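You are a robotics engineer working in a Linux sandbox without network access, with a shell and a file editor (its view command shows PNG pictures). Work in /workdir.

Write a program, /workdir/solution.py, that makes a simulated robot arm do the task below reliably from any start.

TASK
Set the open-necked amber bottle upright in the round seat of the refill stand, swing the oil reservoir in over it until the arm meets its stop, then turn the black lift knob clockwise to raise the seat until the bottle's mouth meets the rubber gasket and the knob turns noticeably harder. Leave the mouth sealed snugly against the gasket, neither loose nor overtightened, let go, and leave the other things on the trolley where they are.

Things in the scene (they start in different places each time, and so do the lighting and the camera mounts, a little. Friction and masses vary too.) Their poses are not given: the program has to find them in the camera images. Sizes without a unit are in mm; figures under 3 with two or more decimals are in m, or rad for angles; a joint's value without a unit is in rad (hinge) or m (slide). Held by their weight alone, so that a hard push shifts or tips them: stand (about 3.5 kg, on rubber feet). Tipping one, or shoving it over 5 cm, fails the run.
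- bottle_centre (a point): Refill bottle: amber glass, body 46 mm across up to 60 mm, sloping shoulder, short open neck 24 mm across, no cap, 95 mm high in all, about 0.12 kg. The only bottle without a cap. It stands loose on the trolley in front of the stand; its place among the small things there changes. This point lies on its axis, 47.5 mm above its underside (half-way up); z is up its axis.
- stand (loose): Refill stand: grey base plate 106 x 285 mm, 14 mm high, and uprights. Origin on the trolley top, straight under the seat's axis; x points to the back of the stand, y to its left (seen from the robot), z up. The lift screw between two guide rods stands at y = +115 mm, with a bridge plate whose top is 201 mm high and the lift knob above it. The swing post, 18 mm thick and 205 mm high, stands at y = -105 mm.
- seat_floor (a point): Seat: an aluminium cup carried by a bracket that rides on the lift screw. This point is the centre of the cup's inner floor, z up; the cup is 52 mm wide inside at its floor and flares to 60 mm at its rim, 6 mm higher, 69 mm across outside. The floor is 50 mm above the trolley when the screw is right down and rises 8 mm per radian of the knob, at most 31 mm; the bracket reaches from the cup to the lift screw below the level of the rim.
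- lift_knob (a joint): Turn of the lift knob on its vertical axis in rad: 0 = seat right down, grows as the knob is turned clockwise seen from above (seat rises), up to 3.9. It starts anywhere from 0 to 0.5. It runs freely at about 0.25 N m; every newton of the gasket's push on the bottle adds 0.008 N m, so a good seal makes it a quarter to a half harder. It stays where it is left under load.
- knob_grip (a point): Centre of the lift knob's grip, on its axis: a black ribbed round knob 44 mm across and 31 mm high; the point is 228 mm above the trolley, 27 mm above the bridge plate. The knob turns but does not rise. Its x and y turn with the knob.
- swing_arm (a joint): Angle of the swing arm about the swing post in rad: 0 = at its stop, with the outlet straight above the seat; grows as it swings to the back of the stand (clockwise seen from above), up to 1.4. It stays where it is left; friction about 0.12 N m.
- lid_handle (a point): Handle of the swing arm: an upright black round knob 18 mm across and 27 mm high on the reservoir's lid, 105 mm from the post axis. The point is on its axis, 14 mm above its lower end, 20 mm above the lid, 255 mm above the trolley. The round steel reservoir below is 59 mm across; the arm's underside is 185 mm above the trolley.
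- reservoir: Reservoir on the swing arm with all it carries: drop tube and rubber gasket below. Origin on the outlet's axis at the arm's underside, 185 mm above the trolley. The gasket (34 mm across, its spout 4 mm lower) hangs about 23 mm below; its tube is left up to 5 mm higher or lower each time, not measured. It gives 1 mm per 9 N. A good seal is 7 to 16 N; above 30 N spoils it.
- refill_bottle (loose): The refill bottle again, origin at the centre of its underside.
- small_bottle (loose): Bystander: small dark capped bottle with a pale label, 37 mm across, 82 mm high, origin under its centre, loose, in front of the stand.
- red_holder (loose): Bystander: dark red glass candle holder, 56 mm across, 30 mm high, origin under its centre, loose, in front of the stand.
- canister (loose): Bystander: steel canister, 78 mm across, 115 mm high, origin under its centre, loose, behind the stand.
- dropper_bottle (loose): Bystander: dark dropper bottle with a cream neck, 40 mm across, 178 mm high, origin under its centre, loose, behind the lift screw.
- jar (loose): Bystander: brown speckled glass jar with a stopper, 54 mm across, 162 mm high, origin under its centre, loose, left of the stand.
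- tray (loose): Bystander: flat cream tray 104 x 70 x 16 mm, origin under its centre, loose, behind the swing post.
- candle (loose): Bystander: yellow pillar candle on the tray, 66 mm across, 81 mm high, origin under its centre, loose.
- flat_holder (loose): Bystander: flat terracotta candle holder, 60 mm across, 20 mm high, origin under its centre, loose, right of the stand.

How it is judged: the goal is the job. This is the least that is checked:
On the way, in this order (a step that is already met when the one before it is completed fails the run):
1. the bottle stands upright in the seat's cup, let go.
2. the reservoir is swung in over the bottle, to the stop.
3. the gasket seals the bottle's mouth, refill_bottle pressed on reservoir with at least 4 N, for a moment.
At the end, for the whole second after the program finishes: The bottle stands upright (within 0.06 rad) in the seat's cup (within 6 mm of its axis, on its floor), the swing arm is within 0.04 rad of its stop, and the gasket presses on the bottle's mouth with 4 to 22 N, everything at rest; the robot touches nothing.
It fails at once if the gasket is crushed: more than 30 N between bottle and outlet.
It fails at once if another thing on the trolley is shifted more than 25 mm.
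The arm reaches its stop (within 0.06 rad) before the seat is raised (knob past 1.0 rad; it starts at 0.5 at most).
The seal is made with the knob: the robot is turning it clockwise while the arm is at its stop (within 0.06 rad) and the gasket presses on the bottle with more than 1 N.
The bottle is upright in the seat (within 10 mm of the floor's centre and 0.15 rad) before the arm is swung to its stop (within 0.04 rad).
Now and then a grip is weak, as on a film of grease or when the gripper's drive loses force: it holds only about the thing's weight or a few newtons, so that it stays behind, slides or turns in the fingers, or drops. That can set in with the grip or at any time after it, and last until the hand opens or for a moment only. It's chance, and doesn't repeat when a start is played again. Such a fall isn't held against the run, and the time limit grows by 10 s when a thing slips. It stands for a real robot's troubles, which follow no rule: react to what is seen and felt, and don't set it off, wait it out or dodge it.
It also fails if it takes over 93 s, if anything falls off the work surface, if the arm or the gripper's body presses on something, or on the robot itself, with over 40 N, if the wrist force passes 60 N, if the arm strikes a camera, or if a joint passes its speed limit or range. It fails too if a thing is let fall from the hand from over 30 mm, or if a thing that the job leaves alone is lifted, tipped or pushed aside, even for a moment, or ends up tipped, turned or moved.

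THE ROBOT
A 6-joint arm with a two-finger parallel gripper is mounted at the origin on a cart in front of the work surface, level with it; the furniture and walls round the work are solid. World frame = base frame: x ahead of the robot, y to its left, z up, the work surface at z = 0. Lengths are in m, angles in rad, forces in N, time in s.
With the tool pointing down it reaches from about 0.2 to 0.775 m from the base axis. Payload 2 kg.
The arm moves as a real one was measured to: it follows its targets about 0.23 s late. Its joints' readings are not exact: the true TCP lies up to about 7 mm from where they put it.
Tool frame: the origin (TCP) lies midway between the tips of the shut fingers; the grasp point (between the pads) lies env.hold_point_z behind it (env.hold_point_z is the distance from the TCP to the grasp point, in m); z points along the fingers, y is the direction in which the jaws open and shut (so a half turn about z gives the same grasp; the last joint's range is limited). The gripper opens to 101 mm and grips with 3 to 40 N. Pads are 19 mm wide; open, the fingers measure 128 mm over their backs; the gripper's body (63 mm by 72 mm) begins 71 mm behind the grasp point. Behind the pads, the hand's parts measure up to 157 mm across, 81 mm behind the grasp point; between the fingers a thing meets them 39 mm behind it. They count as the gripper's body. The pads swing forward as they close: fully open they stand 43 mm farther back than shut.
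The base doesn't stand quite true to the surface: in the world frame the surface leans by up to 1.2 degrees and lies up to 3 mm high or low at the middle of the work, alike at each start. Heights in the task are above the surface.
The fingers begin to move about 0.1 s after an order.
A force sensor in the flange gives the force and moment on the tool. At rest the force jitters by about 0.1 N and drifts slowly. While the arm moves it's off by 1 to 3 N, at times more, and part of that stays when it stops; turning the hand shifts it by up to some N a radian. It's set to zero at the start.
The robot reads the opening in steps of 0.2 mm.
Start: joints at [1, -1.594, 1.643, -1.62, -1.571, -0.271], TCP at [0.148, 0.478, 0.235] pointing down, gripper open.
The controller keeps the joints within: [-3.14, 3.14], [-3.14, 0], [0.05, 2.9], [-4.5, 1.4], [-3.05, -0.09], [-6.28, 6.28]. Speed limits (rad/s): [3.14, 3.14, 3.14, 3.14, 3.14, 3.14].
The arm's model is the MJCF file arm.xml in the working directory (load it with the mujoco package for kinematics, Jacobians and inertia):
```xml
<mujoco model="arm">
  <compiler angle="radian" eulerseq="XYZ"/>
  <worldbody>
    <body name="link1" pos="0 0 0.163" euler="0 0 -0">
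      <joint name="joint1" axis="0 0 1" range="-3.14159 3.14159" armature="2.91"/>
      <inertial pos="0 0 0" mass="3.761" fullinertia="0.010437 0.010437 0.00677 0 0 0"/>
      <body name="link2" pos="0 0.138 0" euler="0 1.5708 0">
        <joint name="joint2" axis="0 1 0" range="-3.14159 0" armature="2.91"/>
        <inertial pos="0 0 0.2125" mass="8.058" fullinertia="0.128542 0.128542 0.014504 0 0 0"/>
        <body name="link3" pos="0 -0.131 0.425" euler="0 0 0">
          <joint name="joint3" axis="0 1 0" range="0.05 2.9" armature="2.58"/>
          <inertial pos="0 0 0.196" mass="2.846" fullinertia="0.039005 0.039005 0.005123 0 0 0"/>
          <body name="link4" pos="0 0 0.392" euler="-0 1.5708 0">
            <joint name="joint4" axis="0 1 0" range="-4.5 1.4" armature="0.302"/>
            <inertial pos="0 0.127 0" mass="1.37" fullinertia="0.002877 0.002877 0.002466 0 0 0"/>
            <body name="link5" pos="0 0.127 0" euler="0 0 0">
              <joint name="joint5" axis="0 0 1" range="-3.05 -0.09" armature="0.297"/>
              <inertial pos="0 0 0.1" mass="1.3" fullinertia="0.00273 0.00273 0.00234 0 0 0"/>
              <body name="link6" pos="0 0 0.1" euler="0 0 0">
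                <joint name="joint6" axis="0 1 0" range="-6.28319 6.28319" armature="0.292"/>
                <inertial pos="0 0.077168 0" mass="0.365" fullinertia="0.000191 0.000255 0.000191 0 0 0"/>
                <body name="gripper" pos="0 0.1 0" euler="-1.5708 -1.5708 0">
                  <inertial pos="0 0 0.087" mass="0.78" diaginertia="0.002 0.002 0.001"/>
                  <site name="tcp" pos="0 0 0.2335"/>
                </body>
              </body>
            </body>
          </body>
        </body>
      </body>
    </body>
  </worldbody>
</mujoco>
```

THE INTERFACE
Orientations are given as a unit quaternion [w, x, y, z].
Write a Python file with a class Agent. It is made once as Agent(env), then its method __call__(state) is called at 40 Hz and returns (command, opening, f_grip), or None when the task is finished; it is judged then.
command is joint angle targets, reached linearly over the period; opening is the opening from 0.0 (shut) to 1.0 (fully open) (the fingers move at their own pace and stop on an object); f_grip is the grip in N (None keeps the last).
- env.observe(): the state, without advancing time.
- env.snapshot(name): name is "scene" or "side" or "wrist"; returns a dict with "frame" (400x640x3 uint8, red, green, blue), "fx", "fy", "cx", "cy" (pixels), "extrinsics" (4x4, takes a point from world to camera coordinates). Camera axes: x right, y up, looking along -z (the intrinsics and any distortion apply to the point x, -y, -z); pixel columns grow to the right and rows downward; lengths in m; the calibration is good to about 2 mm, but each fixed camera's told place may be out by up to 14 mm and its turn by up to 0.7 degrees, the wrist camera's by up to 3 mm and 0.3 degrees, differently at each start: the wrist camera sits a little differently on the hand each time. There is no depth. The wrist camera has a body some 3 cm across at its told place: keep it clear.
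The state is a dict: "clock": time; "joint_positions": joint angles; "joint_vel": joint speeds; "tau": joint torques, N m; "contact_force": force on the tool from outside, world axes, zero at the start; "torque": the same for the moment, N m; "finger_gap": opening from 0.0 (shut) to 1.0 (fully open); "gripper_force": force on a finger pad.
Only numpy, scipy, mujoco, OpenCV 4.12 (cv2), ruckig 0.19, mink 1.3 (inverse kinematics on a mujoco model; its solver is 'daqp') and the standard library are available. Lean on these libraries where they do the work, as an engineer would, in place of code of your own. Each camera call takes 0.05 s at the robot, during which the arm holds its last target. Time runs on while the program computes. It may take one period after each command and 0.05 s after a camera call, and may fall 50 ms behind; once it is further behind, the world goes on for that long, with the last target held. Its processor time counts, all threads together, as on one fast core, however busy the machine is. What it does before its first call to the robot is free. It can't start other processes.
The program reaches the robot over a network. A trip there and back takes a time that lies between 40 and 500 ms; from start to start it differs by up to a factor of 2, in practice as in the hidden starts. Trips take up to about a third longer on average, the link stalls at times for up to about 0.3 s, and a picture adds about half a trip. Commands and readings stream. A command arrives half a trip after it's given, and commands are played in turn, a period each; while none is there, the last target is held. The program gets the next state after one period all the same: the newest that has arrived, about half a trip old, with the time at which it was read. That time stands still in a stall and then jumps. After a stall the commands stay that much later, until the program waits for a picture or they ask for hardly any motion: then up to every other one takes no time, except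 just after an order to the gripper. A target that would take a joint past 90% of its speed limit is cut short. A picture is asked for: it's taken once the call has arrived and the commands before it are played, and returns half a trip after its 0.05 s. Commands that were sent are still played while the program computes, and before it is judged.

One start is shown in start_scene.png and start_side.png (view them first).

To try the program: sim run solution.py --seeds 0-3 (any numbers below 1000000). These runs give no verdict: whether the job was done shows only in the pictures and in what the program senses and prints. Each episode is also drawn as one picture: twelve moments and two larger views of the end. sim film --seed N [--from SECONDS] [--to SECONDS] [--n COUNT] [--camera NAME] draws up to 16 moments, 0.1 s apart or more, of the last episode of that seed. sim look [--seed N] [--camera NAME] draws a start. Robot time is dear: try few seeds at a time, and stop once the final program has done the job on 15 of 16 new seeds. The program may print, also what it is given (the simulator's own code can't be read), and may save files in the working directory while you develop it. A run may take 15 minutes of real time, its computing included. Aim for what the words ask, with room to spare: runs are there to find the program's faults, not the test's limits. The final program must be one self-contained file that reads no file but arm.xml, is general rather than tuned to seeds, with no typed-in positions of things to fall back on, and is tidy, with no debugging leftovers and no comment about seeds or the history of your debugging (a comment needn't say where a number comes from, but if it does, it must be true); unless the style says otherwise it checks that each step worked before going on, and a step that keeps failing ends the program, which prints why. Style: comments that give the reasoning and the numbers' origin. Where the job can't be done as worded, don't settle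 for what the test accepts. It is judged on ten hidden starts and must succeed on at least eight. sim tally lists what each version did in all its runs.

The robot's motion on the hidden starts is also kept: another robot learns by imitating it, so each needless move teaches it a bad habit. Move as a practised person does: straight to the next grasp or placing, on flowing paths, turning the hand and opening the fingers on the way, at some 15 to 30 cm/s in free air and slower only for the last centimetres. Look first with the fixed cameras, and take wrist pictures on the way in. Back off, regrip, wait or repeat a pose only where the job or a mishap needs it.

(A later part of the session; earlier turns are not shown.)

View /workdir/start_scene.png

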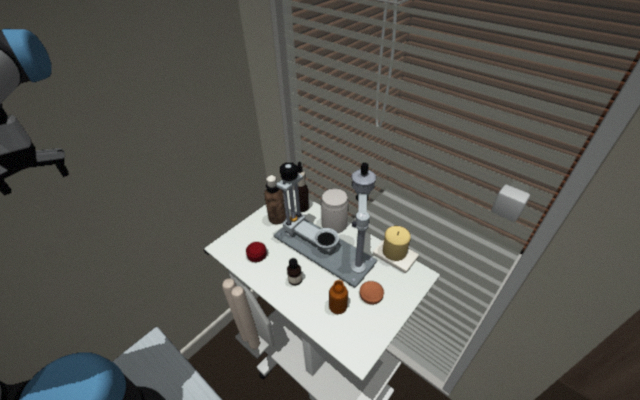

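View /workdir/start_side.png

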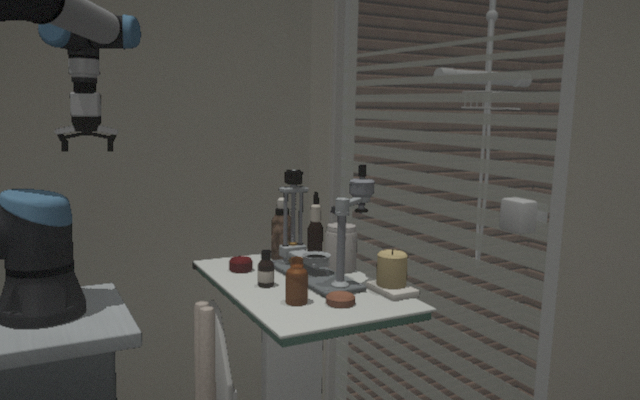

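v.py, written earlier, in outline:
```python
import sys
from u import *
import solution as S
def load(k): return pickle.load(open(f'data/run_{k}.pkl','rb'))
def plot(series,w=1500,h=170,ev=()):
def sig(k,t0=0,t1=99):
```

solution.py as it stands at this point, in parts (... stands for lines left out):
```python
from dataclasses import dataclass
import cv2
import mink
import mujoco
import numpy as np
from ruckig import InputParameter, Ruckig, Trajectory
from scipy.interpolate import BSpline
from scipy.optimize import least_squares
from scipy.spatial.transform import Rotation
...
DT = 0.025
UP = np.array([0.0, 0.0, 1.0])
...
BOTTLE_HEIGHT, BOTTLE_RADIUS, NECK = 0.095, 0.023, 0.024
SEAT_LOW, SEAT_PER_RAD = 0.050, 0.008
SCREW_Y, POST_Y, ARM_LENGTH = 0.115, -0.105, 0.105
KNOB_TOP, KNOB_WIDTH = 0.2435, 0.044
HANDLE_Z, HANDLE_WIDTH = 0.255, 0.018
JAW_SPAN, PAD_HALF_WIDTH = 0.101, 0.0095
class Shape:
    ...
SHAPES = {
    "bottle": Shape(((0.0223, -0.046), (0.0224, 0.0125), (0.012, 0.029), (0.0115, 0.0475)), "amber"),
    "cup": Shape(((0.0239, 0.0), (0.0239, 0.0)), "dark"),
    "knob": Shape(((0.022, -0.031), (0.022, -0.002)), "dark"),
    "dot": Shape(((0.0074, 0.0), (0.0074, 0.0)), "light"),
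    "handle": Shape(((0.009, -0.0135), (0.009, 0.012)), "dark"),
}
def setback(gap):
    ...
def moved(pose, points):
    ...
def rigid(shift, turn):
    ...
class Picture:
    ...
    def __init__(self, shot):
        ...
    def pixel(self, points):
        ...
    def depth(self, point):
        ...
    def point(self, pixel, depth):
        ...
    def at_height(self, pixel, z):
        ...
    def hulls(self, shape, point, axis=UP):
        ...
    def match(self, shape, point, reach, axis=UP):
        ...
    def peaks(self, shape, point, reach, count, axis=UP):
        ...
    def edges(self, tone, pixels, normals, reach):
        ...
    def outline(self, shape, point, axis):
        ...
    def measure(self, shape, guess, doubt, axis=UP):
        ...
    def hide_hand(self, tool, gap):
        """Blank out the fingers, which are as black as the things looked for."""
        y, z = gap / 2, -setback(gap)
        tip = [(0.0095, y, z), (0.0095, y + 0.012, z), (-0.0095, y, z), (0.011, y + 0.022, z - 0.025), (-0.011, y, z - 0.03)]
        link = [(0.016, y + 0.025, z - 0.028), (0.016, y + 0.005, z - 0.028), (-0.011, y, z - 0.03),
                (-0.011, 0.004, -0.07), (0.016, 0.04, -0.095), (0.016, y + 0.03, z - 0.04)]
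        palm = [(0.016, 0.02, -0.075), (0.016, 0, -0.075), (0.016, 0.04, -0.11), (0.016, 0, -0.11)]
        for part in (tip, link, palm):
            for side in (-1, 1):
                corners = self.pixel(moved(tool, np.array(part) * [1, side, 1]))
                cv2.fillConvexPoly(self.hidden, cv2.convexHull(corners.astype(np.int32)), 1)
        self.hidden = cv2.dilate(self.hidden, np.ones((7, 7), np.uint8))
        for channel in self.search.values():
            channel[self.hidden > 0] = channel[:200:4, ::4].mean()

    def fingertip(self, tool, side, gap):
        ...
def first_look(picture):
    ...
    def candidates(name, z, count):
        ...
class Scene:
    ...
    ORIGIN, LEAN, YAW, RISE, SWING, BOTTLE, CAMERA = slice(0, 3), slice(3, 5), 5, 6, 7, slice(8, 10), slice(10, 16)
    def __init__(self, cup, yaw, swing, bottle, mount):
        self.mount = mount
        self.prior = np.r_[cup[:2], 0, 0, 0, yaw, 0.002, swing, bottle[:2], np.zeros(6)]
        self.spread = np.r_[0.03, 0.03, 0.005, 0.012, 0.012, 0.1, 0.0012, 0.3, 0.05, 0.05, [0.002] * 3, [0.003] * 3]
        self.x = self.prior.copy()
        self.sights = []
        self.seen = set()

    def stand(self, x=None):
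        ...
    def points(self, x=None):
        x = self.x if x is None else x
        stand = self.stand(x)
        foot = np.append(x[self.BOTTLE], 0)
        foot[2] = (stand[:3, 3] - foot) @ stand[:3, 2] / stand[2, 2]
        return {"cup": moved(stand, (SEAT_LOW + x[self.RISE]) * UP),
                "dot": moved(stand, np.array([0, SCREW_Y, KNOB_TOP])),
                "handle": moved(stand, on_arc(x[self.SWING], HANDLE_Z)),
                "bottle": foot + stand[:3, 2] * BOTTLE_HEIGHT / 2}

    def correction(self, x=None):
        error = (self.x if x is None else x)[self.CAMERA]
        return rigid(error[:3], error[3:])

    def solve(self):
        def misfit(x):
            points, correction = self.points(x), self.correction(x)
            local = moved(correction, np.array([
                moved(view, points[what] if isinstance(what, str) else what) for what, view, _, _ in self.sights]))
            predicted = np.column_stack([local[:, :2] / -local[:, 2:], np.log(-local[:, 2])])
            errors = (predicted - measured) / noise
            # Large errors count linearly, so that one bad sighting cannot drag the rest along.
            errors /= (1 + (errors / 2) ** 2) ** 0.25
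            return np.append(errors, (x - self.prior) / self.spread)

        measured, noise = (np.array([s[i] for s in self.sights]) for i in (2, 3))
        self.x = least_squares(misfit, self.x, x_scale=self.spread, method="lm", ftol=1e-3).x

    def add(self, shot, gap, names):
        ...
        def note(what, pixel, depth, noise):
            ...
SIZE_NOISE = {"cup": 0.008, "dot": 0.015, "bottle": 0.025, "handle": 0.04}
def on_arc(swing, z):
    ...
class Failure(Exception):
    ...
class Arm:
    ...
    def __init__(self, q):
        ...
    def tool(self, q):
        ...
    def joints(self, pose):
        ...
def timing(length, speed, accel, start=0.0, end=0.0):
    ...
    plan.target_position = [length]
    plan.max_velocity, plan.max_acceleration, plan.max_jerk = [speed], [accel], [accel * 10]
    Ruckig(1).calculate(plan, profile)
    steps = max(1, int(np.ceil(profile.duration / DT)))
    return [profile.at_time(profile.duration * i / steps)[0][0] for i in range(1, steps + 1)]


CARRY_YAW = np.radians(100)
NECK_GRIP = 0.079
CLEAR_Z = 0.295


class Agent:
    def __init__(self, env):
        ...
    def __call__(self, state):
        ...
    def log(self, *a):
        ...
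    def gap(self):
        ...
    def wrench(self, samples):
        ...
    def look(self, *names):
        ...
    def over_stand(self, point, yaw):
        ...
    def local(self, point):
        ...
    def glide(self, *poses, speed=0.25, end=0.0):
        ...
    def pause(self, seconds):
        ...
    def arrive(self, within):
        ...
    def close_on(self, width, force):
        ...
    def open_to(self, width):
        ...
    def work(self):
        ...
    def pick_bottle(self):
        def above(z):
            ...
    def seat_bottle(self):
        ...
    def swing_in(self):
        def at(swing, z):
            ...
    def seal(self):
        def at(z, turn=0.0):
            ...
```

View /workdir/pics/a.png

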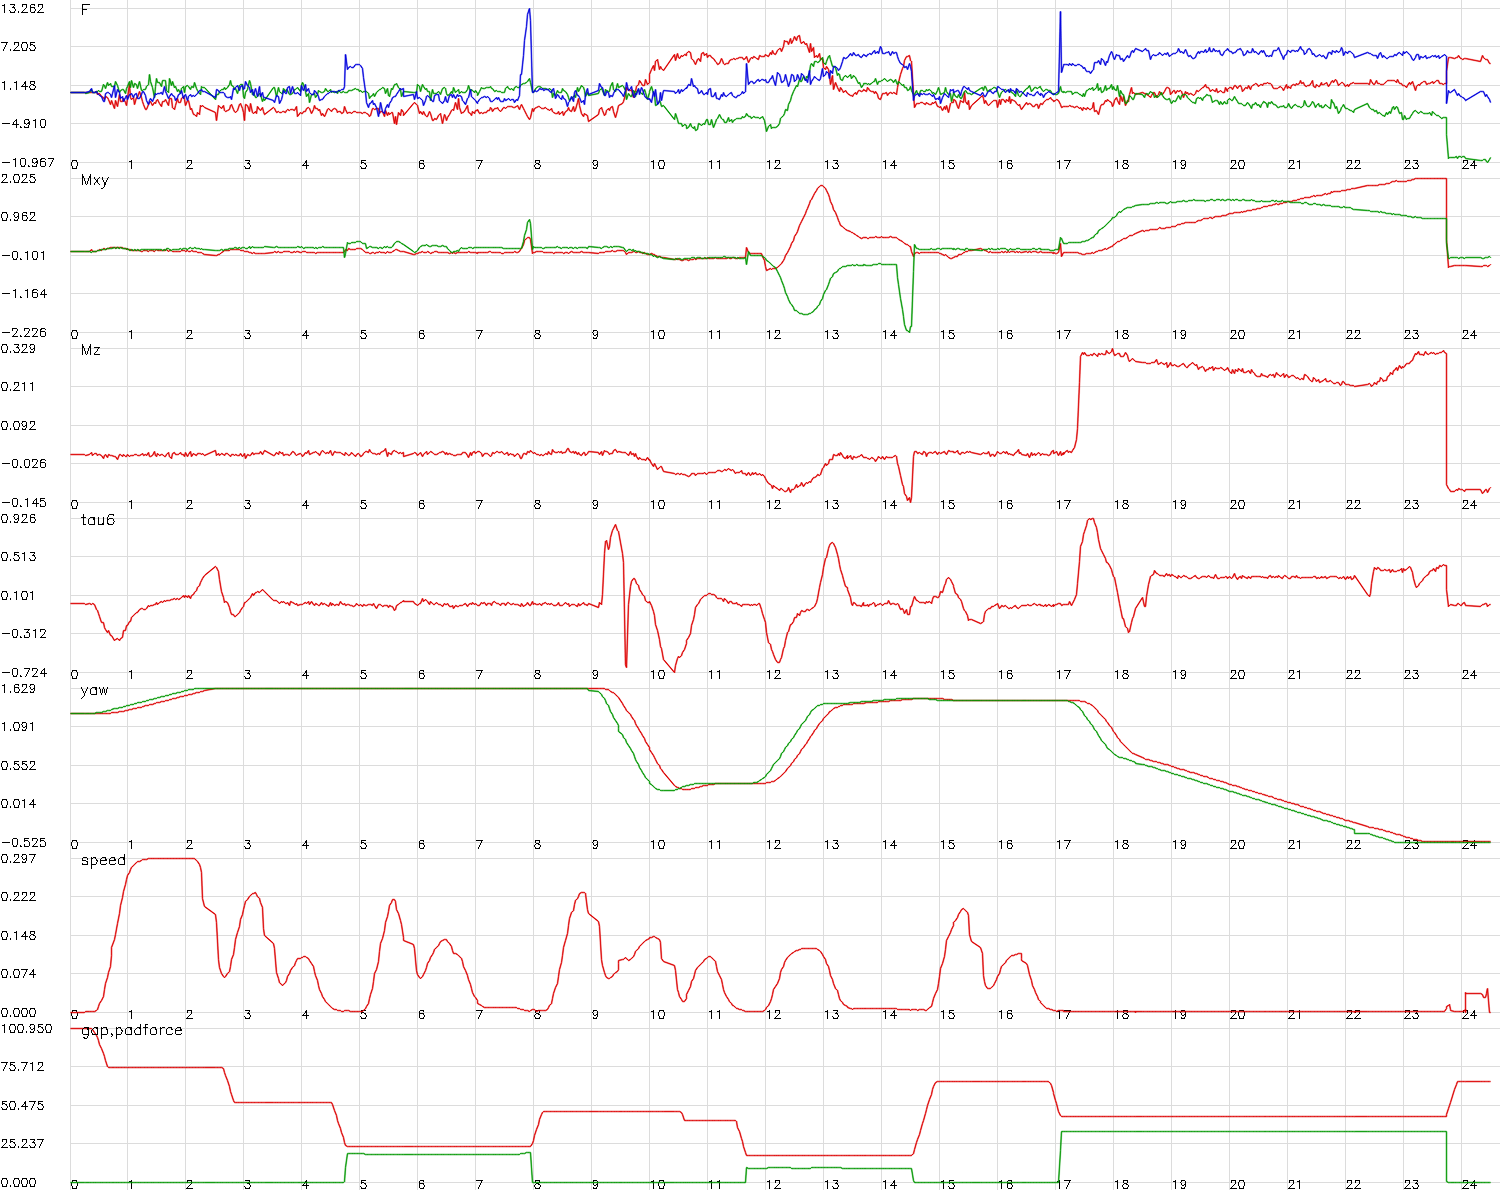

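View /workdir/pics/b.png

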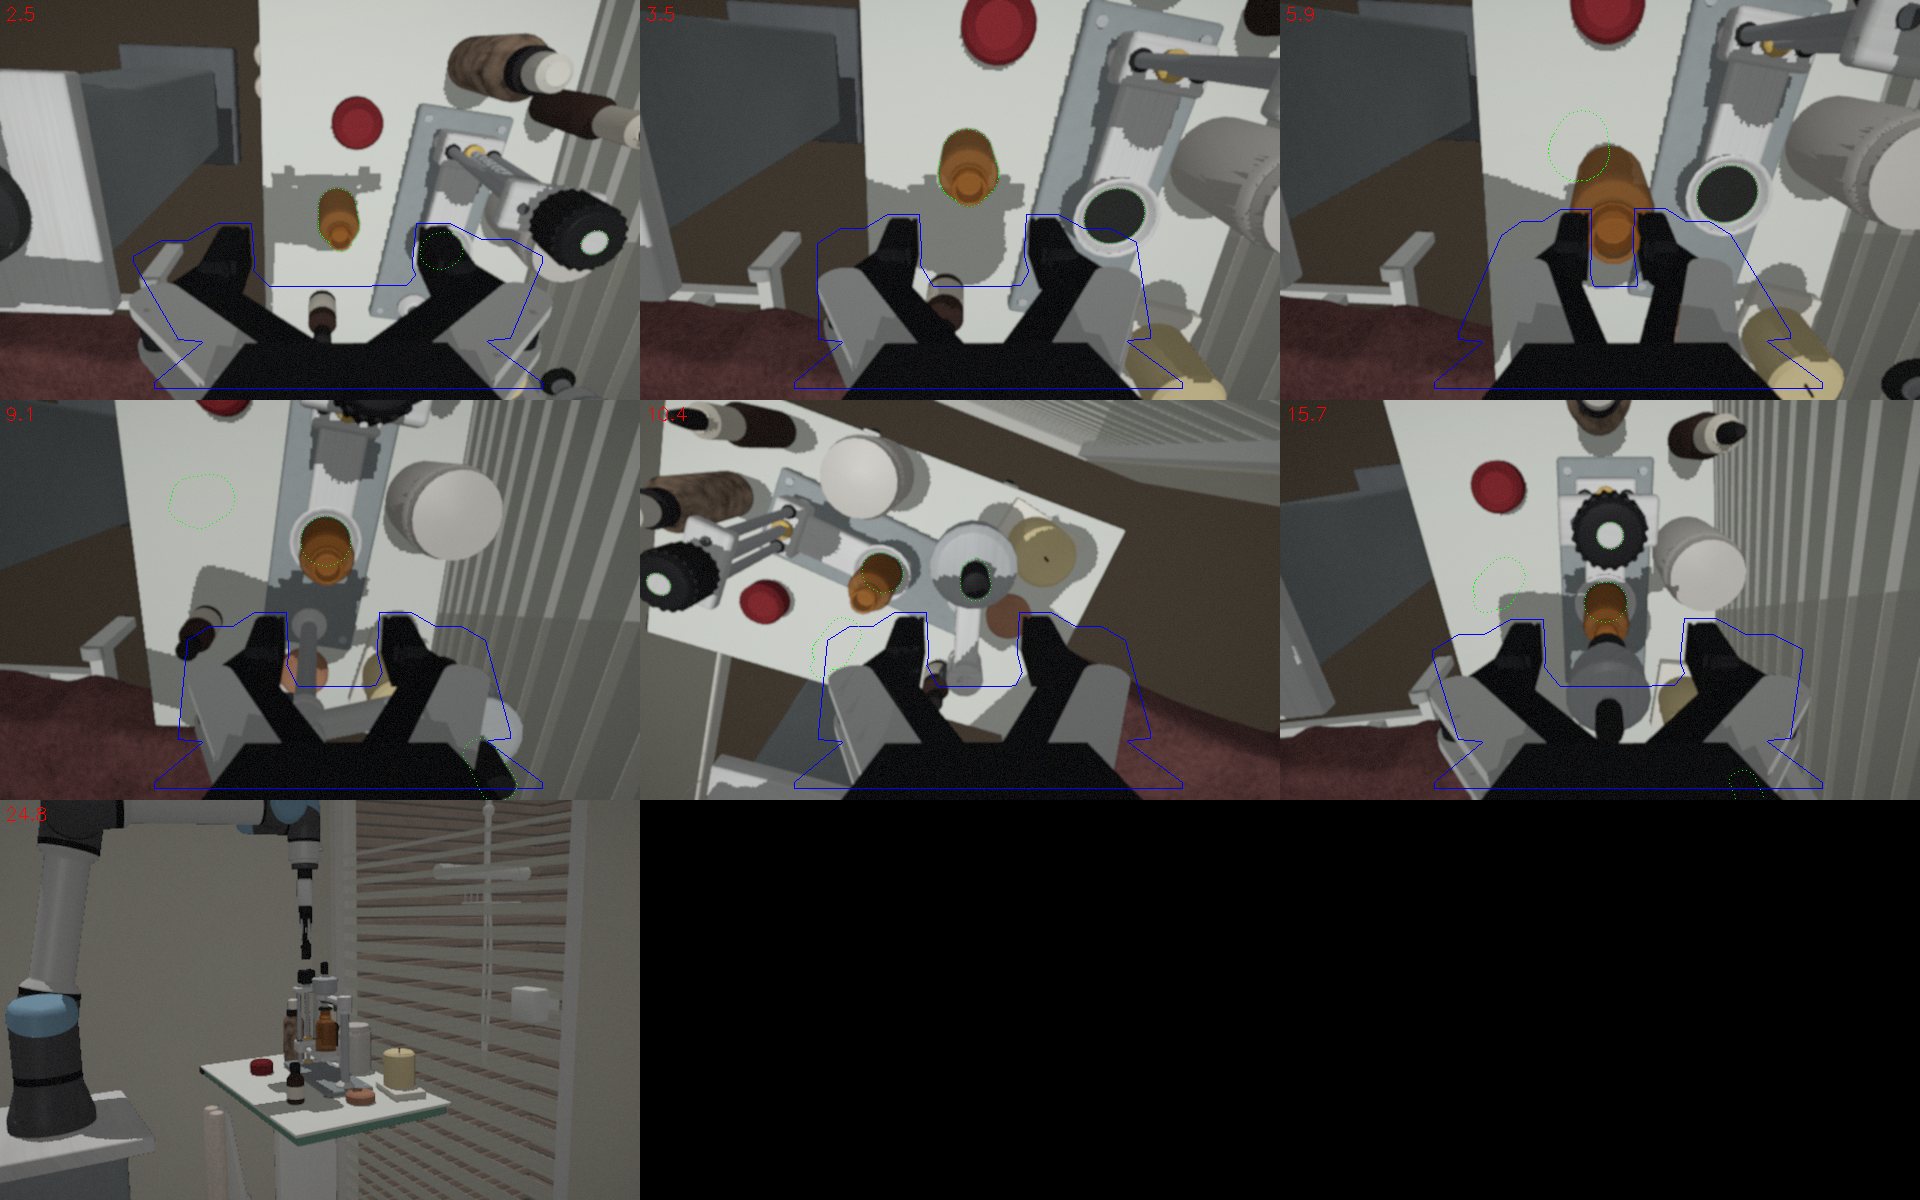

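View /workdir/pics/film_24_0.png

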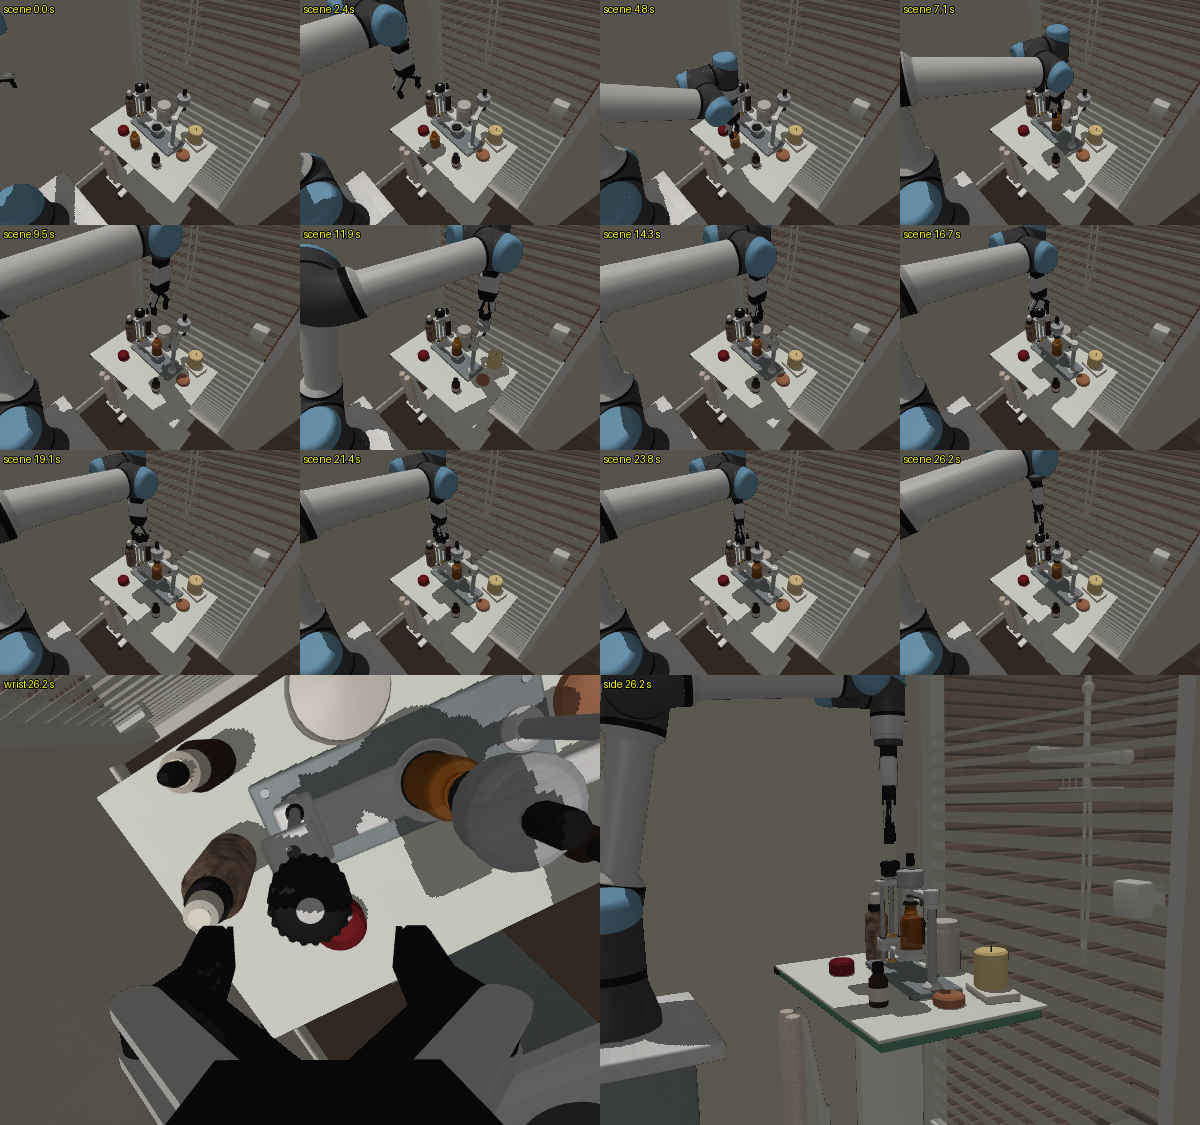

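```bash
cd /workdir; python - <<'E'
from v import *
d=load(82055);R=d['rec'];g=lambda n:np.array([r[0][n] for r in R]);t=g('clock');yaw=np.array([r[4] for r in R]);M=g('torque');F=g('contact_force');tau=g('tau')[:,5];v=g('joint_vel')[:,5]
free=(g('gripper_force')==0)&(t<17)
e=np.exp(1j*yaw)-np.exp(1j*yaw[0]);Mc=M[:,0]+1j*M[:,1];b=(Mc*e.conj())[free].sum()/(abs(e[free])**2).sum();print(b,(Mc-b*e)[t>24].mean())
A=np.c_[e.real,e.imag];c=np.linalg.lstsq(A[free],M[free,2],rcond=None)[0];print(c,(M[:,2]-A@c)[t>24].mean())
A3=np.c_[A,t*0+1];c3=np.linalg.lstsq(A3[free],M[free,2],rcond=None)[0];print(c3,(M[:,2]-A3@c3)[t>24].mean())
a=np.gradient(v,t+np.arange(len(t))*1e-6);k=free&(abs(a)<5)&(abs(a)>.3);print('inertia',np.median(tau[k]/a[k]))
for i in np.where((t>17.1)&(t<24))[0][::5]: print(f"{t[i]:.2f} {1.4496-yaw[i]:.3f} {(M[i:i+5,2]-A[i:i+5]@c).mean():.3f} {tau[i:i+5].mean():.3f}",np.round((Mc-b*e)[i]/.225*1j,1))
E
```

```text
(0.02925041153100378-0.2804655598551339j) (-0.004788173631485097+0.02699406702660753j)
[-0.0053  0.0743] 0.004021779881233709
[-0.004   0.076   0.0003] 0.0055091252045445524
inertia 0.20992680634663397
17.12 -0.001 0.005 0.001 (-0.8-0.2j)
17.24 -0.001 0.017 0.038 (-0.9-0.1j)
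17.37 -0.000 0.243 0.545 (-0.9-0.2j)
17.50 0.015 0.306 0.870 (-1-0.4j)
17.62 0.068 0.306 0.863 (-1.6-0.2j)
17.74 0.159 0.312 0.580 (-2.5+0.1j)
17.87 0.285 0.325 0.404 (-3.5+0.3j)
18.00 0.433 0.323 0.181 (-4.5+0.9j)
18.12 0.563 0.324 -0.171 (-5.3+1.5j)
18.25 0.682 0.316 -0.213 (-6+2.1j)
18.38 0.755 0.313 -0.043 (-6.3+2.6j)
18.49 0.799 0.312 0.065 (-6.4+2.9j)
18.62 0.832 0.318 0.321 (-6.6+3.1j)
18.75 0.858 0.316 0.319 (-6.7+3.1j)
18.87 0.885 0.315 0.314 (-6.7+3.3j)
19.00 0.917 0.313 0.299 (-6.8+3.5j)
19.12 0.946 0.315 0.299 (-6.9+3.9j)
19.25 0.979 0.317 0.289 (-6.9+4j)
19.37 1.009 0.317 0.288 (-7.1+4.1j)
19.50 1.042 0.312 0.293 (-7.1+4.4j)
19.62 1.073 0.314 0.293 (-7.1+4.7j)
19.75 1.104 0.317 0.294 (-7.2+4.9j)
19.87 1.133 0.317 0.288 (-7.3+5.1j)
20.00 1.167 0.312 0.299 (-7.2+5.4j)
20.12 1.198 0.318 0.289 (-7.3+5.6j)
20.23 1.225 0.315 0.287 (-7.3+5.7j)
20.38 1.260 0.313 0.299 (-7.3+5.9j)
20.49 1.290 0.308 0.295 (-7.1+6.2j)
20.62 1.323 0.310 0.293 (-7.1+6.4j)
20.75 1.354 0.316 0.295 (-7.2+6.7j)
20.87 1.383 0.316 0.293 (-7.1+6.9j)
21.00 1.417 0.316 0.287 (-7.1+7.2j)
21.12 1.448 0.311 0.290 (-7+7.3j)
21.24 1.477 0.317 0.288 (-6.9+7.6j)
21.38 1.510 0.312 0.293 (-6.8+7.8j)
21.50 1.542 0.309 0.285 (-6.7+8.1j)
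21.62 1.571 0.313 0.290 (-6.7+8.2j)
21.75 1.604 0.309 0.300 (-6.5+8.6j)
21.88 1.635 0.310 0.288 (-6.5+8.6j)
22.00 1.667 0.307 0.282 (-6.4+8.9j)
22.12 1.698 0.304 0.305 (-6.2+9.1j)
22.15 1.704 0.303 0.313 (-6.2+9.2j)
22.37 1.758 0.314 0.175 (-6+9.6j)
22.49 1.780 0.326 0.385 (-5.9+9.6j)
22.62 1.805 0.333 0.364 (-5.8+9.8j)
22.75 1.833 0.356 0.361 (-5.6+10j)
22.88 1.863 0.374 0.362 (-5.5+10.2j)
23.00 1.894 0.384 0.381 (-5.3+10.2j)
23.11 1.921 0.409 0.279 (-5.2+10.3j)
23.25 1.952 0.421 0.238 (-5.1+10.6j)
23.37 1.965 0.424 0.330 (-5+10.7j)
23.49 1.970 0.424 0.376 (-5+10.7j)
23.62 1.972 0.427 0.417 (-4.9+10.6j)
23.74 1.973 0.006 0.024 (-2+3.2j)
23.88 1.974 0.004 -0.003 (-0.2+0j)
23.99 1.974 0.004 -0.002 (-0.1-0j)
```

```bash
cd /workdir; python - <<'E'
s=open('per.py').read()
a=s.index('        tip = [(0.0095');b=s.index('        for part in')
s=s[:a]+'''        tip = [(0.0095, y, z), (0.0095, y + 0.012, z), (-0.0095, y, z), (0.0095, y + 0.021, z - 0.027), (-0.0095, y, z - 0.02)]
        link = [(0.012, y + 0.025, z - 0.032), (0.012, y + 0.021, z - 0.055), (-0.0095, y, z - 0.02),
                (0, 0.006, -0.08), (0.012, 0.035, -0.115)]
        palm = [(0.013, 0.028, -0.092), (0.013, 0, -0.092), (0.013, 0.04, -0.12), (0.013, 0, -0.12)]
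'''+s[b:]
open('per.py','w').write(s)
s=open('ctl.py').read()
s=s[:s.index('CARRY_YAW = ')]
s=s.replace('''    def solve(self):''','''    def expect_bottle(self, point, level):
        """The bottle has moved: drop its old sightings. `level` is the height of what it stands on."""
        self.sights = [s for s in self.sights if not (isinstance(s[0], str) and s[0] == "bottle")]
        self.seen.discard("bottle")
        self.x[self.BOTTLE] = self.prior[self.BOTTLE] = point[:2]
        self.bottle_level = level

    def solve(self):''').replace("* BOTTLE_HEIGHT / 2}","* (self.bottle_level + BOTTLE_HEIGHT / 2)}").replace("        self.seen = set()\n","        self.seen = set()\n        self.bottle_level = 0.0\n")
s+='''class Touch:
    """The load on the fingers. The sensor's moments carry an offset that follows the sine and cosine
    of the hand's yaw; it is learnt while the hand is empty. Sideways forces are taken from the
    moments, which are far quieter than the force channels."""

    LEVER = 0.225  # flange to pads

    def __init__(self, yaw):
        self.zero = np.array([np.cos(yaw), np.sin(yaw)])
        self.gram, self.cross = np.eye(2) * 0.05, np.zeros((2, 3))
        self.samples = []

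    def add(self, state, yaw, empty):
        turn = np.array([np.cos(yaw), np.sin(yaw)]) - self.zero
        if empty:
            self.gram += np.outer(turn, turn)
            self.cross += np.outer(turn, state["torque"])
        moment = state["torque"] - turn @ np.linalg.solve(self.gram, self.cross)
        self.samples.append([-moment[1] / self.LEVER, moment[0] / self.LEVER, state["contact_force"][2], moment[2], yaw])

    def mean(self, count):
        """Force (x, y, z), twist about the vertical and yaw, averaged over the newest samples."""
        return np.mean(self.samples[-count:], axis=0)


# With the jaws nearly along the stand's x the hand clears the knob, the post and the parked
# reservoir, and the wrist camera sees the cup beside the bottle that it carries.
CARRY_YAW = np.radians(100)
# TCP heights. The pads cover the top 14 mm of the neck, 19 mm of the handle and 28 mm of the knob.
NECK_GRIP, HANDLE_GRIP, KNOB_GRIP = 0.079, 0.247, 0.209
CLEAR_Z = 0.3  # 30 mm over the handle, the highest thing on the trolley
ATTEMPTS = 4

# The gasket gives 9 N/mm, the seat rises 8 mm/rad and a newton adds 0.008 N m.
SEAL_SLOPE = 9 * 8 * 0.008
SEAL_TORQUE = 11.5 * 0.008  # the middle of a good seal, 7 to 16 N
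# The mouth starts at 149 mm at most and the gasket hangs at 157 mm at least: 1 rad is always free.
FREE_TURN = 0.9


class Agent:
    def __init__(self, env):
        self.env = env
        self.state = env.observe()
        self.arm = Arm(self.state["joint_positions"])
        self.tool = self.arm.tool(self.state["joint_positions"])
        self.yaw = np.arctan2(self.tool[1, 0], self.tool[0, 0])
        self.touch = Touch(self.yaw)
        self.pose = np.r_[self.tool[:3, 3], self.yaw, 0, 0]
        self.speed = 0.0
        self.jaws, self.grip = JAW_SPAN, 12.0
        self.fresh = True
        self.scene = None
        self.job = self.work()

    def __call__(self, state):
        self.fresh = state["clock"] > self.state["clock"] or not self.touch.samples
        self.state = state
        if self.fresh:
            self.tool = self.arm.tool(state["joint_positions"])
            self.yaw += (np.arctan2(self.tool[1, 0], self.tool[0, 0]) - self.yaw + np.pi) % (2 * np.pi) - np.pi
            self.touch.add(state, self.yaw, empty=self.jaws > 0 and abs(self.gap - self.jaws) < 0.002)
        try:
            next(self.job)
        except StopIteration:
            return None
        return self.arm.joints(self.pose), self.jaws / JAW_SPAN, self.grip

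    def log(self, *a):
        pass

    # Senses

    @property
    def gap(self):
        return self.state["finger_gap"] * JAW_SPAN

    def look(self, *names):
        shot = self.env.snapshot("wrist")
        picture, found = self.scene.add(shot, self.env.observe()["finger_gap"] * JAW_SPAN, names)
        self.log("look", names, found, self.scene.x[:10])
        return picture, found

    def local(self, point):
        """A point in the stand's frame."""
        return moved(np.linalg.inv(self.scene.stand()), point[:3])

    # Motions

    def over_stand(self, point, yaw):
        """The hand pose at a point and yaw of the stand's frame, square to the trolley."""
        x = self.scene.x
        return np.r_[moved(self.scene.stand(), np.asarray(point, float)), x[Scene.YAW] + yaw, x[Scene.LEAN]]

    def raised(self, z):
        """The present target pose, at another height over the trolley."""
        return self.pose + np.r_[self.scene.stand()[:3, 2] * (z - self.local(self.pose)[2]), 0, 0, 0]

    def glide(self, *poses, speed=0.25, end=0.0, unless=lambda: False):
        """Move to the last pose on a smooth curve that rounds off the others, arriving at the speed
        `end`. Returns False if `unless` cuts the move short."""
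        control = np.array([self.pose, *poses])
        degree = min(len(control) - 1, 2)
        knots = np.r_[[0] * degree, np.linspace(0, 1, len(control) - degree + 1), [1] * degree]
        curve, u = BSpline(knots, control, degree), np.linspace(0, 1, 300)
        # A radian of turn counts as 0.11 m, which keeps the wrist under its speed limit.
        arc = np.append(0, np.cumsum(np.linalg.norm(np.diff(curve(u), axis=0) * [1, 1, 1, 0.11, 0.2, 0.2], axis=1)))
        start, self.speed = self.speed, 0.0
        for s in timing(max(arc[-1], 1e-4), speed, 0.8, start, end):
            if unless():
                return False
            self.pose = curve(np.interp(s, arc, u))
            yield
        self.speed = end
        return True

    def arrive(self, within):
        """Let the arm, which runs behind its target, catch up."""
        for _ in range(60):
            if np.linalg.norm(self.tool[:3, 3] - self.pose[:3]) < within:
                return
            yield

    def close_on(self, width, force):
        """Close the fingers; True if they come to rest on something of about that width."""
        self.jaws, self.grip = 0.0, force
        gaps, start = [], self.gap
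        for _ in range(80):
            yield
            if self.fresh:
                gaps.append(self.gap)
            if len(gaps) > 3 and self.gap < start - 0.002 and np.ptp(gaps[-3:]) < 0.0005:
                break
        self.log("closed", self.gap, self.state["gripper_force"])
        return abs(self.gap - width) < 0.005

    def open_to(self, width):
        """Open the fingers and wait until they are clear of what they held."""
        free = min(self.gap + 0.005, width - 0.001)
        self.jaws = width
        for _ in range(80):
            if self.gap > free:
                return
            yield
        raise Failure("the fingers do not open")

    def give_way(self, force):
        """One period's shift with a sideways force. 8 N at the top of the stand would rock it, and
        a millimetre of misalignment makes some 5 N; more gain would hunt, given the arm's lag."""
        return 0.0003 * DT * np.clip(force, -10, 10) * self.fresh

    # The job

    def work(self):
        try:
            self.survey()
            yield from self.load_bottle()
            yield from self.swing_in()
            yield from self.seal()
        except Failure as why:
            print("Stopped:", why)

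    def survey(self):
        wrist = self.env.snapshot("wrist")
        for _ in range(ATTEMPTS):
            rough = first_look(Picture(self.env.snapshot("scene")))
            if rough:
                self.scene = Scene(*rough, mount=np.linalg.inv(wrist["extrinsics"] @ self.tool))
                self.scene.add(wrist, self.gap, ())
                return
        raise Failure("the scene camera does not show the stand and the bottle")

    def load_bottle(self):
        x, y, _ = self.local(self.scene.points()["bottle"])
        self.jaws = 0.052
        yield from self.glide(self.over_stand([x, 0.07 + y / 2, 0.27], CARRY_YAW), speed=0.3, end=0.12)
        self.look("cup", "bottle", "dot")
        for _ in range(ATTEMPTS):
            if (yield from self.pick_bottle()) and (yield from self.seat_bottle()) and (yield from self.check_seat()):
                return
            yield from self.find_bottle()
        raise Failure("the bottle cannot be brought into the seat")

    def pick_bottle(self):
        def above(z):
            x, y, _ = self.local(self.scene.points()["bottle"])
            return self.over_stand([x, y, self.scene.bottle_level + z], CARRY_YAW)

        self.jaws = 0.052
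        height = self.local(self.pose)[2] - self.scene.bottle_level
        yield from self.glide(above(max(0.135, height - 0.06)), above(0.135), end=0.08)
        _, found = self.look("cup", "bottle")
        if "bottle" not in found:
            return False
        yield from self.glide(above(0.115), above(NECK_GRIP), speed=0.15)
        yield from self.arrive(0.005)
        return (yield from self.close_on(NECK, 12))

    def seat_bottle(self):
        def at(x, y, z):
            return self.over_stand([x, y, z], CARRY_YAW)

        def lost():
            return self.gap < NECK - 0.006

        def landed():
            return self.touch.mean(2)[2] - hanging > 3

        x, y, _ = self.local(self.pose)
        high = NECK_GRIP + 0.095  # the bottle's underside passes over the small bottle, 82 mm high
        if np.hypot(x, y) > 0.07:
            # Along the front of the stand first, to keep the fingers off the guide rods.
            if not (yield from self.glide(at(x, y, high), at(x + 0.012, 0.55 * y, high), at(-0.07, 0.25 * y, high), end=0.12, unless=lost)):
                return False
            self.look("cup")
        else:
            yield from self.glide(at(x, y, high - 0.015), unless=lost)
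        floor = self.local(self.scene.points()["cup"])[2] + NECK_GRIP
        if not (yield from self.glide(at(0, 0, high - 0.005), at(0, 0, floor + 0.035), at(0, 0, floor + 0.018), end=0.07, unless=lost)):
            return False
        hanging = self.touch.mean(20)[2]
        yield from self.glide(at(0, 0, floor + 0.001), speed=0.07, unless=lambda: lost() or landed())
        for _ in range(80):
            if lost() or landed() or self.local(self.tool[:3, 3])[2] < floor - 0.005:
                break
            # Never more than 2 mm ahead of the arm, so that the landing stays soft.
            if self.tool[2, 3] - self.pose[2] < 0.002:
                self.pose[2] -= 0.008 * DT
            yield
        self.log("down", self.local(self.tool[:3, 3]), floor, self.touch.mean(2)[:3], hanging, self.gap)
        self.pose[2] = self.tool[2, 3]
        yield from self.open_to(0.044)
        return True

    def check_seat(self):
        """Rise towards the handle; one picture on the way shows bottle, knob and handle."""
        yield from self.glide(self.raised(0.24), self.over_stand([0, 0, CLEAR_Z], np.radians(85)),
                              self.over_stand([0.06, -0.02, CLEAR_Z], np.radians(35)), end=0.12)
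        picture, _ = self.look("dot", "handle")
        seated = self.scene.points()["cup"] + self.scene.stand()[:3, 2] * BOTTLE_HEIGHT / 2
        seen = picture.measure(SHAPES["bottle"], seated, 0.01)
        self.log("seated", None if seen is None else picture.at_height(picture.pixel(seen), seated[2]) - seated)
        return seen is not None and np.linalg.norm(picture.at_height(picture.pixel(seen), seated[2]) - seated) < 0.005

    def find_bottle(self):
        """After a slip or a miss: look down on where the hand was, and find the bottle again."""
        x, y, _ = self.local(self.pose)
        self.log("find")
        yield from self.open_to(0.052)
        yield from self.glide(self.raised(0.28), self.over_stand([min(x, -0.07), y - 0.03, 0.28], CARRY_YAW))
        yield from self.arrive(0.02)
        picture, _ = self.look()
        self.env.snapshot("scene")
        self.env.snapshot("side")
        guess = moved(self.scene.stand(), np.array([min(x, -0.07), y, BOTTLE_HEIGHT / 2]))
        seen = picture.measure(SHAPES["bottle"], guess, 0.12)
        if seen is None:
            raise Failure("the bottle is not standing anywhere in sight")
        self.scene.expect_bottle(picture.at_height(picture.pixel(seen), guess[2]), 0.0)

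    def swing_in(self):
        def at(swing, z):
            return self.over_stand(on_arc(swing, z), np.pi / 2 - swing)

        if "handle" not in self.scene.seen:
            yield from self.glide(at(self.scene.x[Scene.SWING], CLEAR_Z))
            yield from self.arrive(0.01)
            if "handle" not in self.look("handle", "dot")[1]:
                raise Failure("the swing arm's handle is not to be seen")
        # The jaws close along the handle's path, so they push it rather than drag it by friction.
        start = self.scene.x[Scene.SWING]
        yield from self.glide(at(start, CLEAR_Z), at(start, 0.28), at(start, HANDLE_GRIP), speed=0.2)
        yield from self.arrive(0.005)
        if not (yield from self.close_on(HANDLE_WIDTH, 6)):
            raise Failure("the fingers missed the swing arm's handle")

        plan = iter(timing(start, 1.3, 4))
        swing, outward = start, 0.0
        for _ in range(240):
            x, y, _ = self.local(self.tool[:3, 3])
            reached = np.arctan2(x, y - POST_Y)
            force = self.touch.mean(2)[:3] @ self.scene.stand()[:3, :3]
            push = force[:2] @ [np.cos(reached), -np.sin(reached)]
            # The arm's friction takes 1.1 N at the handle; the stop is where it takes much more.
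            if abs(reached) < 0.06 and push > 3:
                break
            if reached < -0.06 or push > 12:
                raise Failure("the swing arm does not meet its stop where it should")
            before, travelled = swing, next(plan, None)
            if travelled is not None:
                swing = start - travelled
            elif reached - swing < 0.015:
                swing -= 0.06 * DT
            outward += self.give_way(force[:2] @ [np.sin(reached), np.cos(reached)])
            # The servo's lag draws a circle in by about 0.009 s^2 times the turning rate squared.
            wider = outward + ARM_LENGTH * 0.009 * ((swing - before) / DT) ** 2
            self.pose = self.over_stand(on_arc(swing, HANDLE_GRIP) + wider * np.array([np.sin(swing), np.cos(swing), 0]), np.pi / 2 - swing)
            yield
        else:
            raise Failure("the swing arm does not reach its stop")
        self.log("stop", reached, push, outward)
        self.pose[:3] = self.tool[:3, 3]
        yield from self.open_to(0.066)

    def seal(self):
        def at(y, z):
            return self.over_stand([0, y, z], np.pi / 2)

        yield from self.glide(self.raised(CLEAR_Z), at(SCREW_Y / 2, CLEAR_Z), at(SCREW_Y - 0.02, 0.28), end=0.1)
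        self.look("dot")
        if "dot" not in self.scene.seen:
            raise Failure("the lift knob is not to be seen")
        yield from self.glide(at(SCREW_Y, 0.27), at(SCREW_Y, 0.245), at(SCREW_Y, KNOB_GRIP), speed=0.15)
        yield from self.arrive(0.004)
        feel = KnobFeel()
        for _ in range(ATTEMPTS):
            if not (yield from self.close_on(KNOB_WIDTH, 35)):
                raise Failure("the fingers missed the lift knob")
            sealed = yield from self.turn_knob(feel)
            yield from self.open_to(0.066 if sealed else 0.052)
            if sealed:
                yield from self.glide(self.raised(0.265), speed=0.2)
                return
        raise Failure("the lift knob keeps slipping in the fingers")

    def turn_knob(self, feel):
        """Turn clockwise until the seal is snug (True) or the knob slips in the fingers (False)."""
        start, turn, rate = self.pose[3], 0.0, 0.0
        free_turn = FREE_TURN if feel.turned == 0 else 0.0
        feel.new_grip()
        while True:
            *force, torque, yaw = self.touch.mean(3)
            reached = start - yaw
            if self.fresh:
                feel.add(reached, torque)
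            if feel.slipping:
                self.log("knob slips", reached, torque, feel.free, feel.rise, self.state["gripper_force"])
                while start - self.yaw < turn - 0.05:
                    yield
                return False
            if feel.rise > 0.85 * SEAL_TORQUE and turn - reached < 0.025:
                self.log("tight", reached, feel.free, feel.rise, np.array(force))
                return True
            # The target never runs further ahead of the arm than the turn still needed for a good
            # seal, so neither lag nor a stalled link can overtighten it.
            limit = max(free_turn, reached + (SEAL_TORQUE - feel.rise) / SEAL_SLOPE)
            brisk = min(1.4, np.sqrt(0.4 ** 2 + 2 * 4 * max(free_turn - turn, 0)))
            rate = max(0.0, min(rate + 5 * DT, brisk, 10 * (limit - turn) if turn > free_turn - 0.15 else np.inf))
            turn += rate * DT
            self.pose[3] = start - turn
            self.pose[:2] += self.give_way(np.array(force[:2]))
            yield


class KnobFeel:
    """Reads the knob's torque against its turn: level while it runs free, a ramp once the gasket is
    met, a fall when the fingers slip."""

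    def __init__(self):
        self.free = None  # torque while running free
        self.rise = 0.0  # what the gasket adds to it
        self.turned = 0.0
        self.contact = None  # turn of this grip at which the gasket was first felt
        self.new_grip()

    def new_grip(self):
        self.trace = []
        self.weak = 0
        self.slipping = False
        self.contact = None if self.contact is None else 0.0

    def add(self, turn, torque):
        self.turned += 1e-6
        if self.contact is not None and self.trace == [] and turn < 0.02:
            self.rise = max(self.rise, torque - self.free)
            if turn < 0.01:
                return
        if self.contact is None and turn < 0.03:  # the pads are still taking up the load
            return
        # Half the stated 0.25 N m is less than any knob takes.
        weak = torque < (0.125 if self.free is None else 0.8 * self.free)
        self.weak = self.weak + 1 if weak else 0
        # From first touch to seal is 0.16 rad, and from the lowest start to the highest gasket 2.9.
        self.slipping = self.weak > 6 or (turn > 3.2 if self.contact is None else turn - self.contact > 0.3)
        if weak:
            return
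        if self.contact is None:
            turns, torques = np.reshape(self.trace, (-1, 2)).T
            recent = torques[turns > turn - 0.04]
            if len(recent) and torque - recent.min() > 0.05 and (self.free is None or torque > self.free + 0.03):
                self.trace, self.free = [], None  # a step, too steep for the gasket: a weak grip took hold
            else:
                behind = torques[(turns > turn - 0.7) & (turns < turn - 0.15)]
                if len(behind) > 5:
                    self.free = np.median(behind)
        self.trace.append((turn, torque))
        if self.free is not None:
            self.rise = max(torque - self.free, 0.0)
            if self.contact is None and self.rise > 0.035:
                self.contact = turn - self.rise / SEAL_SLOPE
'''
open('ctl.py','w').write(s)
E
cat per.py ctl.py > solution.py; cat solution.py tail.py > dev.py; sim run dev.py --seeds 1-4
```

```text
seed 1: ran (22.97 s)
  peaks (forces smoothed over 0.04 s; joint_speed as a share of its limit): {'wrist_N': 15.24, 'joint_speed': 0.57}
  printed:
    key 40827
    2.42 look ('cup', 'bottle', 'dot') {'cup', 'bottle'} [ 0.5691  0.0213  0.0005  0.0015 -0.0011  0.1608  0.0021  1.0874  0.4599 -0.1331]
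    3.60 look ('cup', 'bottle') {'cup', 'bottle'} [ 0.5676  0.0211  0.0014  0.0021 -0.0015  0.1608  0.0022  1.0874  0.4591 -0.1327]
    4.99 closed 0.0225 11.412
    6.07 look ('cup',) {'cup'} [ 0.5678  0.0213  0.0015  0.0024 -0.0017  0.1608  0.0022  1.0874  0.4591 -0.1326]
    7.38 down [-0.0001 -0.0001  0.1342] 0.1312 [-1.3154 -0.0504  4.5676] -1.2142 0.0225
    8.98 look ('dot', 'handle') {'dot', 'handle'} [ 0.5679  0.0215  0.0006  0.0071 -0.002   0.103   0.0026  1.0428  0.4592 -0.133 ]
    8.98 seated [ 0.0004 -0.0007 -0.    ]
    10.44 closed 0.0175 7.759
    12.37 stop 0.0005 3.7586 -0.0004
    13.44 look ('dot',) {'dot'} [ 0.5679  0.0216  0.0008  0.0084 -0.0012  0.1026  0.0026  1.0395  0.4592 -0.1329]
    14.96 closed 0.043 32.9026
    20.62 tight 2.389 0.2749 0.0815 [0.8979 0.3821 4.2545]
seed 2: ran (22.82 s)
  peaks (forces smoothed over 0.04 s; joint_speed as a share of its limit): {'wrist_N': 8.5, 'joint_speed': 0.56}
  printed:
    key 71841
    2.33 look ('cup', 'bottle', 'dot') {'dot', 'bottle'} [ 0.5619 -0.0191  0.0032  0.0041 -0.0017 -0.087   0.002   1.3673  0.4382  0.002 ]
    3.29 look ('cup', 'bottle') {'bottle', 'cup'} [ 0.5605 -0.0165  0.0015  0.0148 -0.0017 -0.102   0.0016  1.3673  0.4378  0.0027]
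    4.68 closed 0.0235 10.5947
    5.56 look ('cup',) {'cup'} [ 0.5611 -0.0166  0.0012  0.0152 -0.0015 -0.0988  0.0015  1.3673  0.4378  0.0026]
    7.10 down [-0.      0.      0.1322] 0.1305 [-0.9548  0.2776  3.1915] -1.2634 0.0235
    8.70 look ('dot', 'handle') {'dot', 'handle'} [ 0.5616 -0.0167  0.0003  0.0149 -0.0033 -0.1082  0.0019  1.2305  0.4382  0.0021]
    8.70 seated [ 0.0004 -0.0001  0.    ]
    10.27 closed 0.0174 8.6391
    12.64 stop -0.0104 3.467 0.0007
    13.72 look ('dot',) {'dot'} [ 0.5612 -0.0167  0.0002  0.0125 -0.0033 -0.106   0.0018  1.2346  0.4378  0.002 ]
    15.23 closed 0.043 32.0173
    20.38 tight 1.9363 0.3044 0.0861 [0.3342 0.5584 3.8724]
seed 3: ran (11.47 s)
  peaks (forces smoothed over 0.04 s; joint_speed as a share of its limit): {'wrist_N': 19.27, 'joint_speed': 0.57}
  printed:
    key 58672
    2.08 look ('cup', 'bottle', 'dot') {'dot', 'bottle'} [ 0.5648 -0.0239  0.0009  0.0007 -0.0004  0.0892  0.002   1.2672  0.4308  0.1207]
    2.93 look ('cup', 'bottle') {'bottle'} [ 0.5647 -0.0239  0.0009  0.0007 -0.0002  0.0893  0.002   1.2672  0.431   0.121 ]
    4.27 closed 0.0225 11.1935
    5.37 look ('cup',) set() [ 0.5648 -0.024   0.0009  0.0007 -0.0002  0.0892  0.002   1.2672  0.4311  0.1209]
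    6.66 down [-0.0002  0.      0.1344] 0.131 [-4.1515  0.156   6.8062] -1.4883 0.0225
    8.27 look ('dot', 'handle') {'dot'} [ 0.5639 -0.0229  0.0019  0.0012 -0.0008  0.0902  0.002   1.2672  0.4309  0.1212]
    8.27 seated [-0.0081  0.0017  0.    ]
    8.27 find
    9.68 look () set() [ 0.5639 -0.0229  0.0019  0.0012 -0.0008  0.0902  0.002   1.2672  0.4309  0.1212]
    Stopped: the bottle is not standing anywhere in sight
seed 4: ran (22.57 s)
  peaks (forces smoothed over 0.04 s; joint_speed as a share of its limit): {'wrist_N': 9.52, 'joint_speed': 0.56}
  printed:
    key 75876
    2.48 look ('cup', 'bottle', 'dot') {'bottle', 'cup'} [ 0.5821 -0.0061 -0.0002  0.0013 -0.0011 -0.0652  0.0021  1.0963  0.4466 -0.1372]
    3.72 look ('cup', 'bottle') {'bottle'} [ 0.5819 -0.0061 -0.0001  0.0008 -0.0006 -0.0652  0.002   1.0963  0.446  -0.1365]
    5.34 closed 0.023 11.7369
    6.41 look ('cup',) {'cup'} [ 0.5808 -0.0051  0.0015  0.0028 -0.0027 -0.0652  0.0023  1.0963  0.4459 -0.136 ]
    7.88 down [ 0.     -0.      0.1334] 0.1313 [-0.4065  0.3323  3.9903] -1.1219 0.023
    9.50 look ('dot', 'handle') {'dot', 'handle'} [ 0.5809 -0.005   0.0004  0.0087 -0.0025 -0.1038  0.0026  1.0107  0.4459 -0.1364]
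    9.50 seated [-0.001 -0.     0.   ]
    11.02 closed 0.0174 8.1847
    12.99 stop -0.0001 3.0548 0.0002
    14.09 look ('dot',) {'dot'} [ 0.581  -0.005   0.0004  0.0088 -0.0025 -0.1043  0.0026  1.0105  0.4459 -0.1364]
    15.64 closed 0.043 33.0568
    20.20 tight 1.8825 0.2784 0.085 [0.5631 0.7096 4.0821]
seed 1 drawn, picture: /workdir/pics/film_28_1.png
seed 2 drawn, picture: /workdir/pics/film_28_2.png
seed 3 drawn, picture: /workdir/pics/film_28_3.png
seed 4 drawn, picture: /workdir/pics/film_28_4.png
4 run
```

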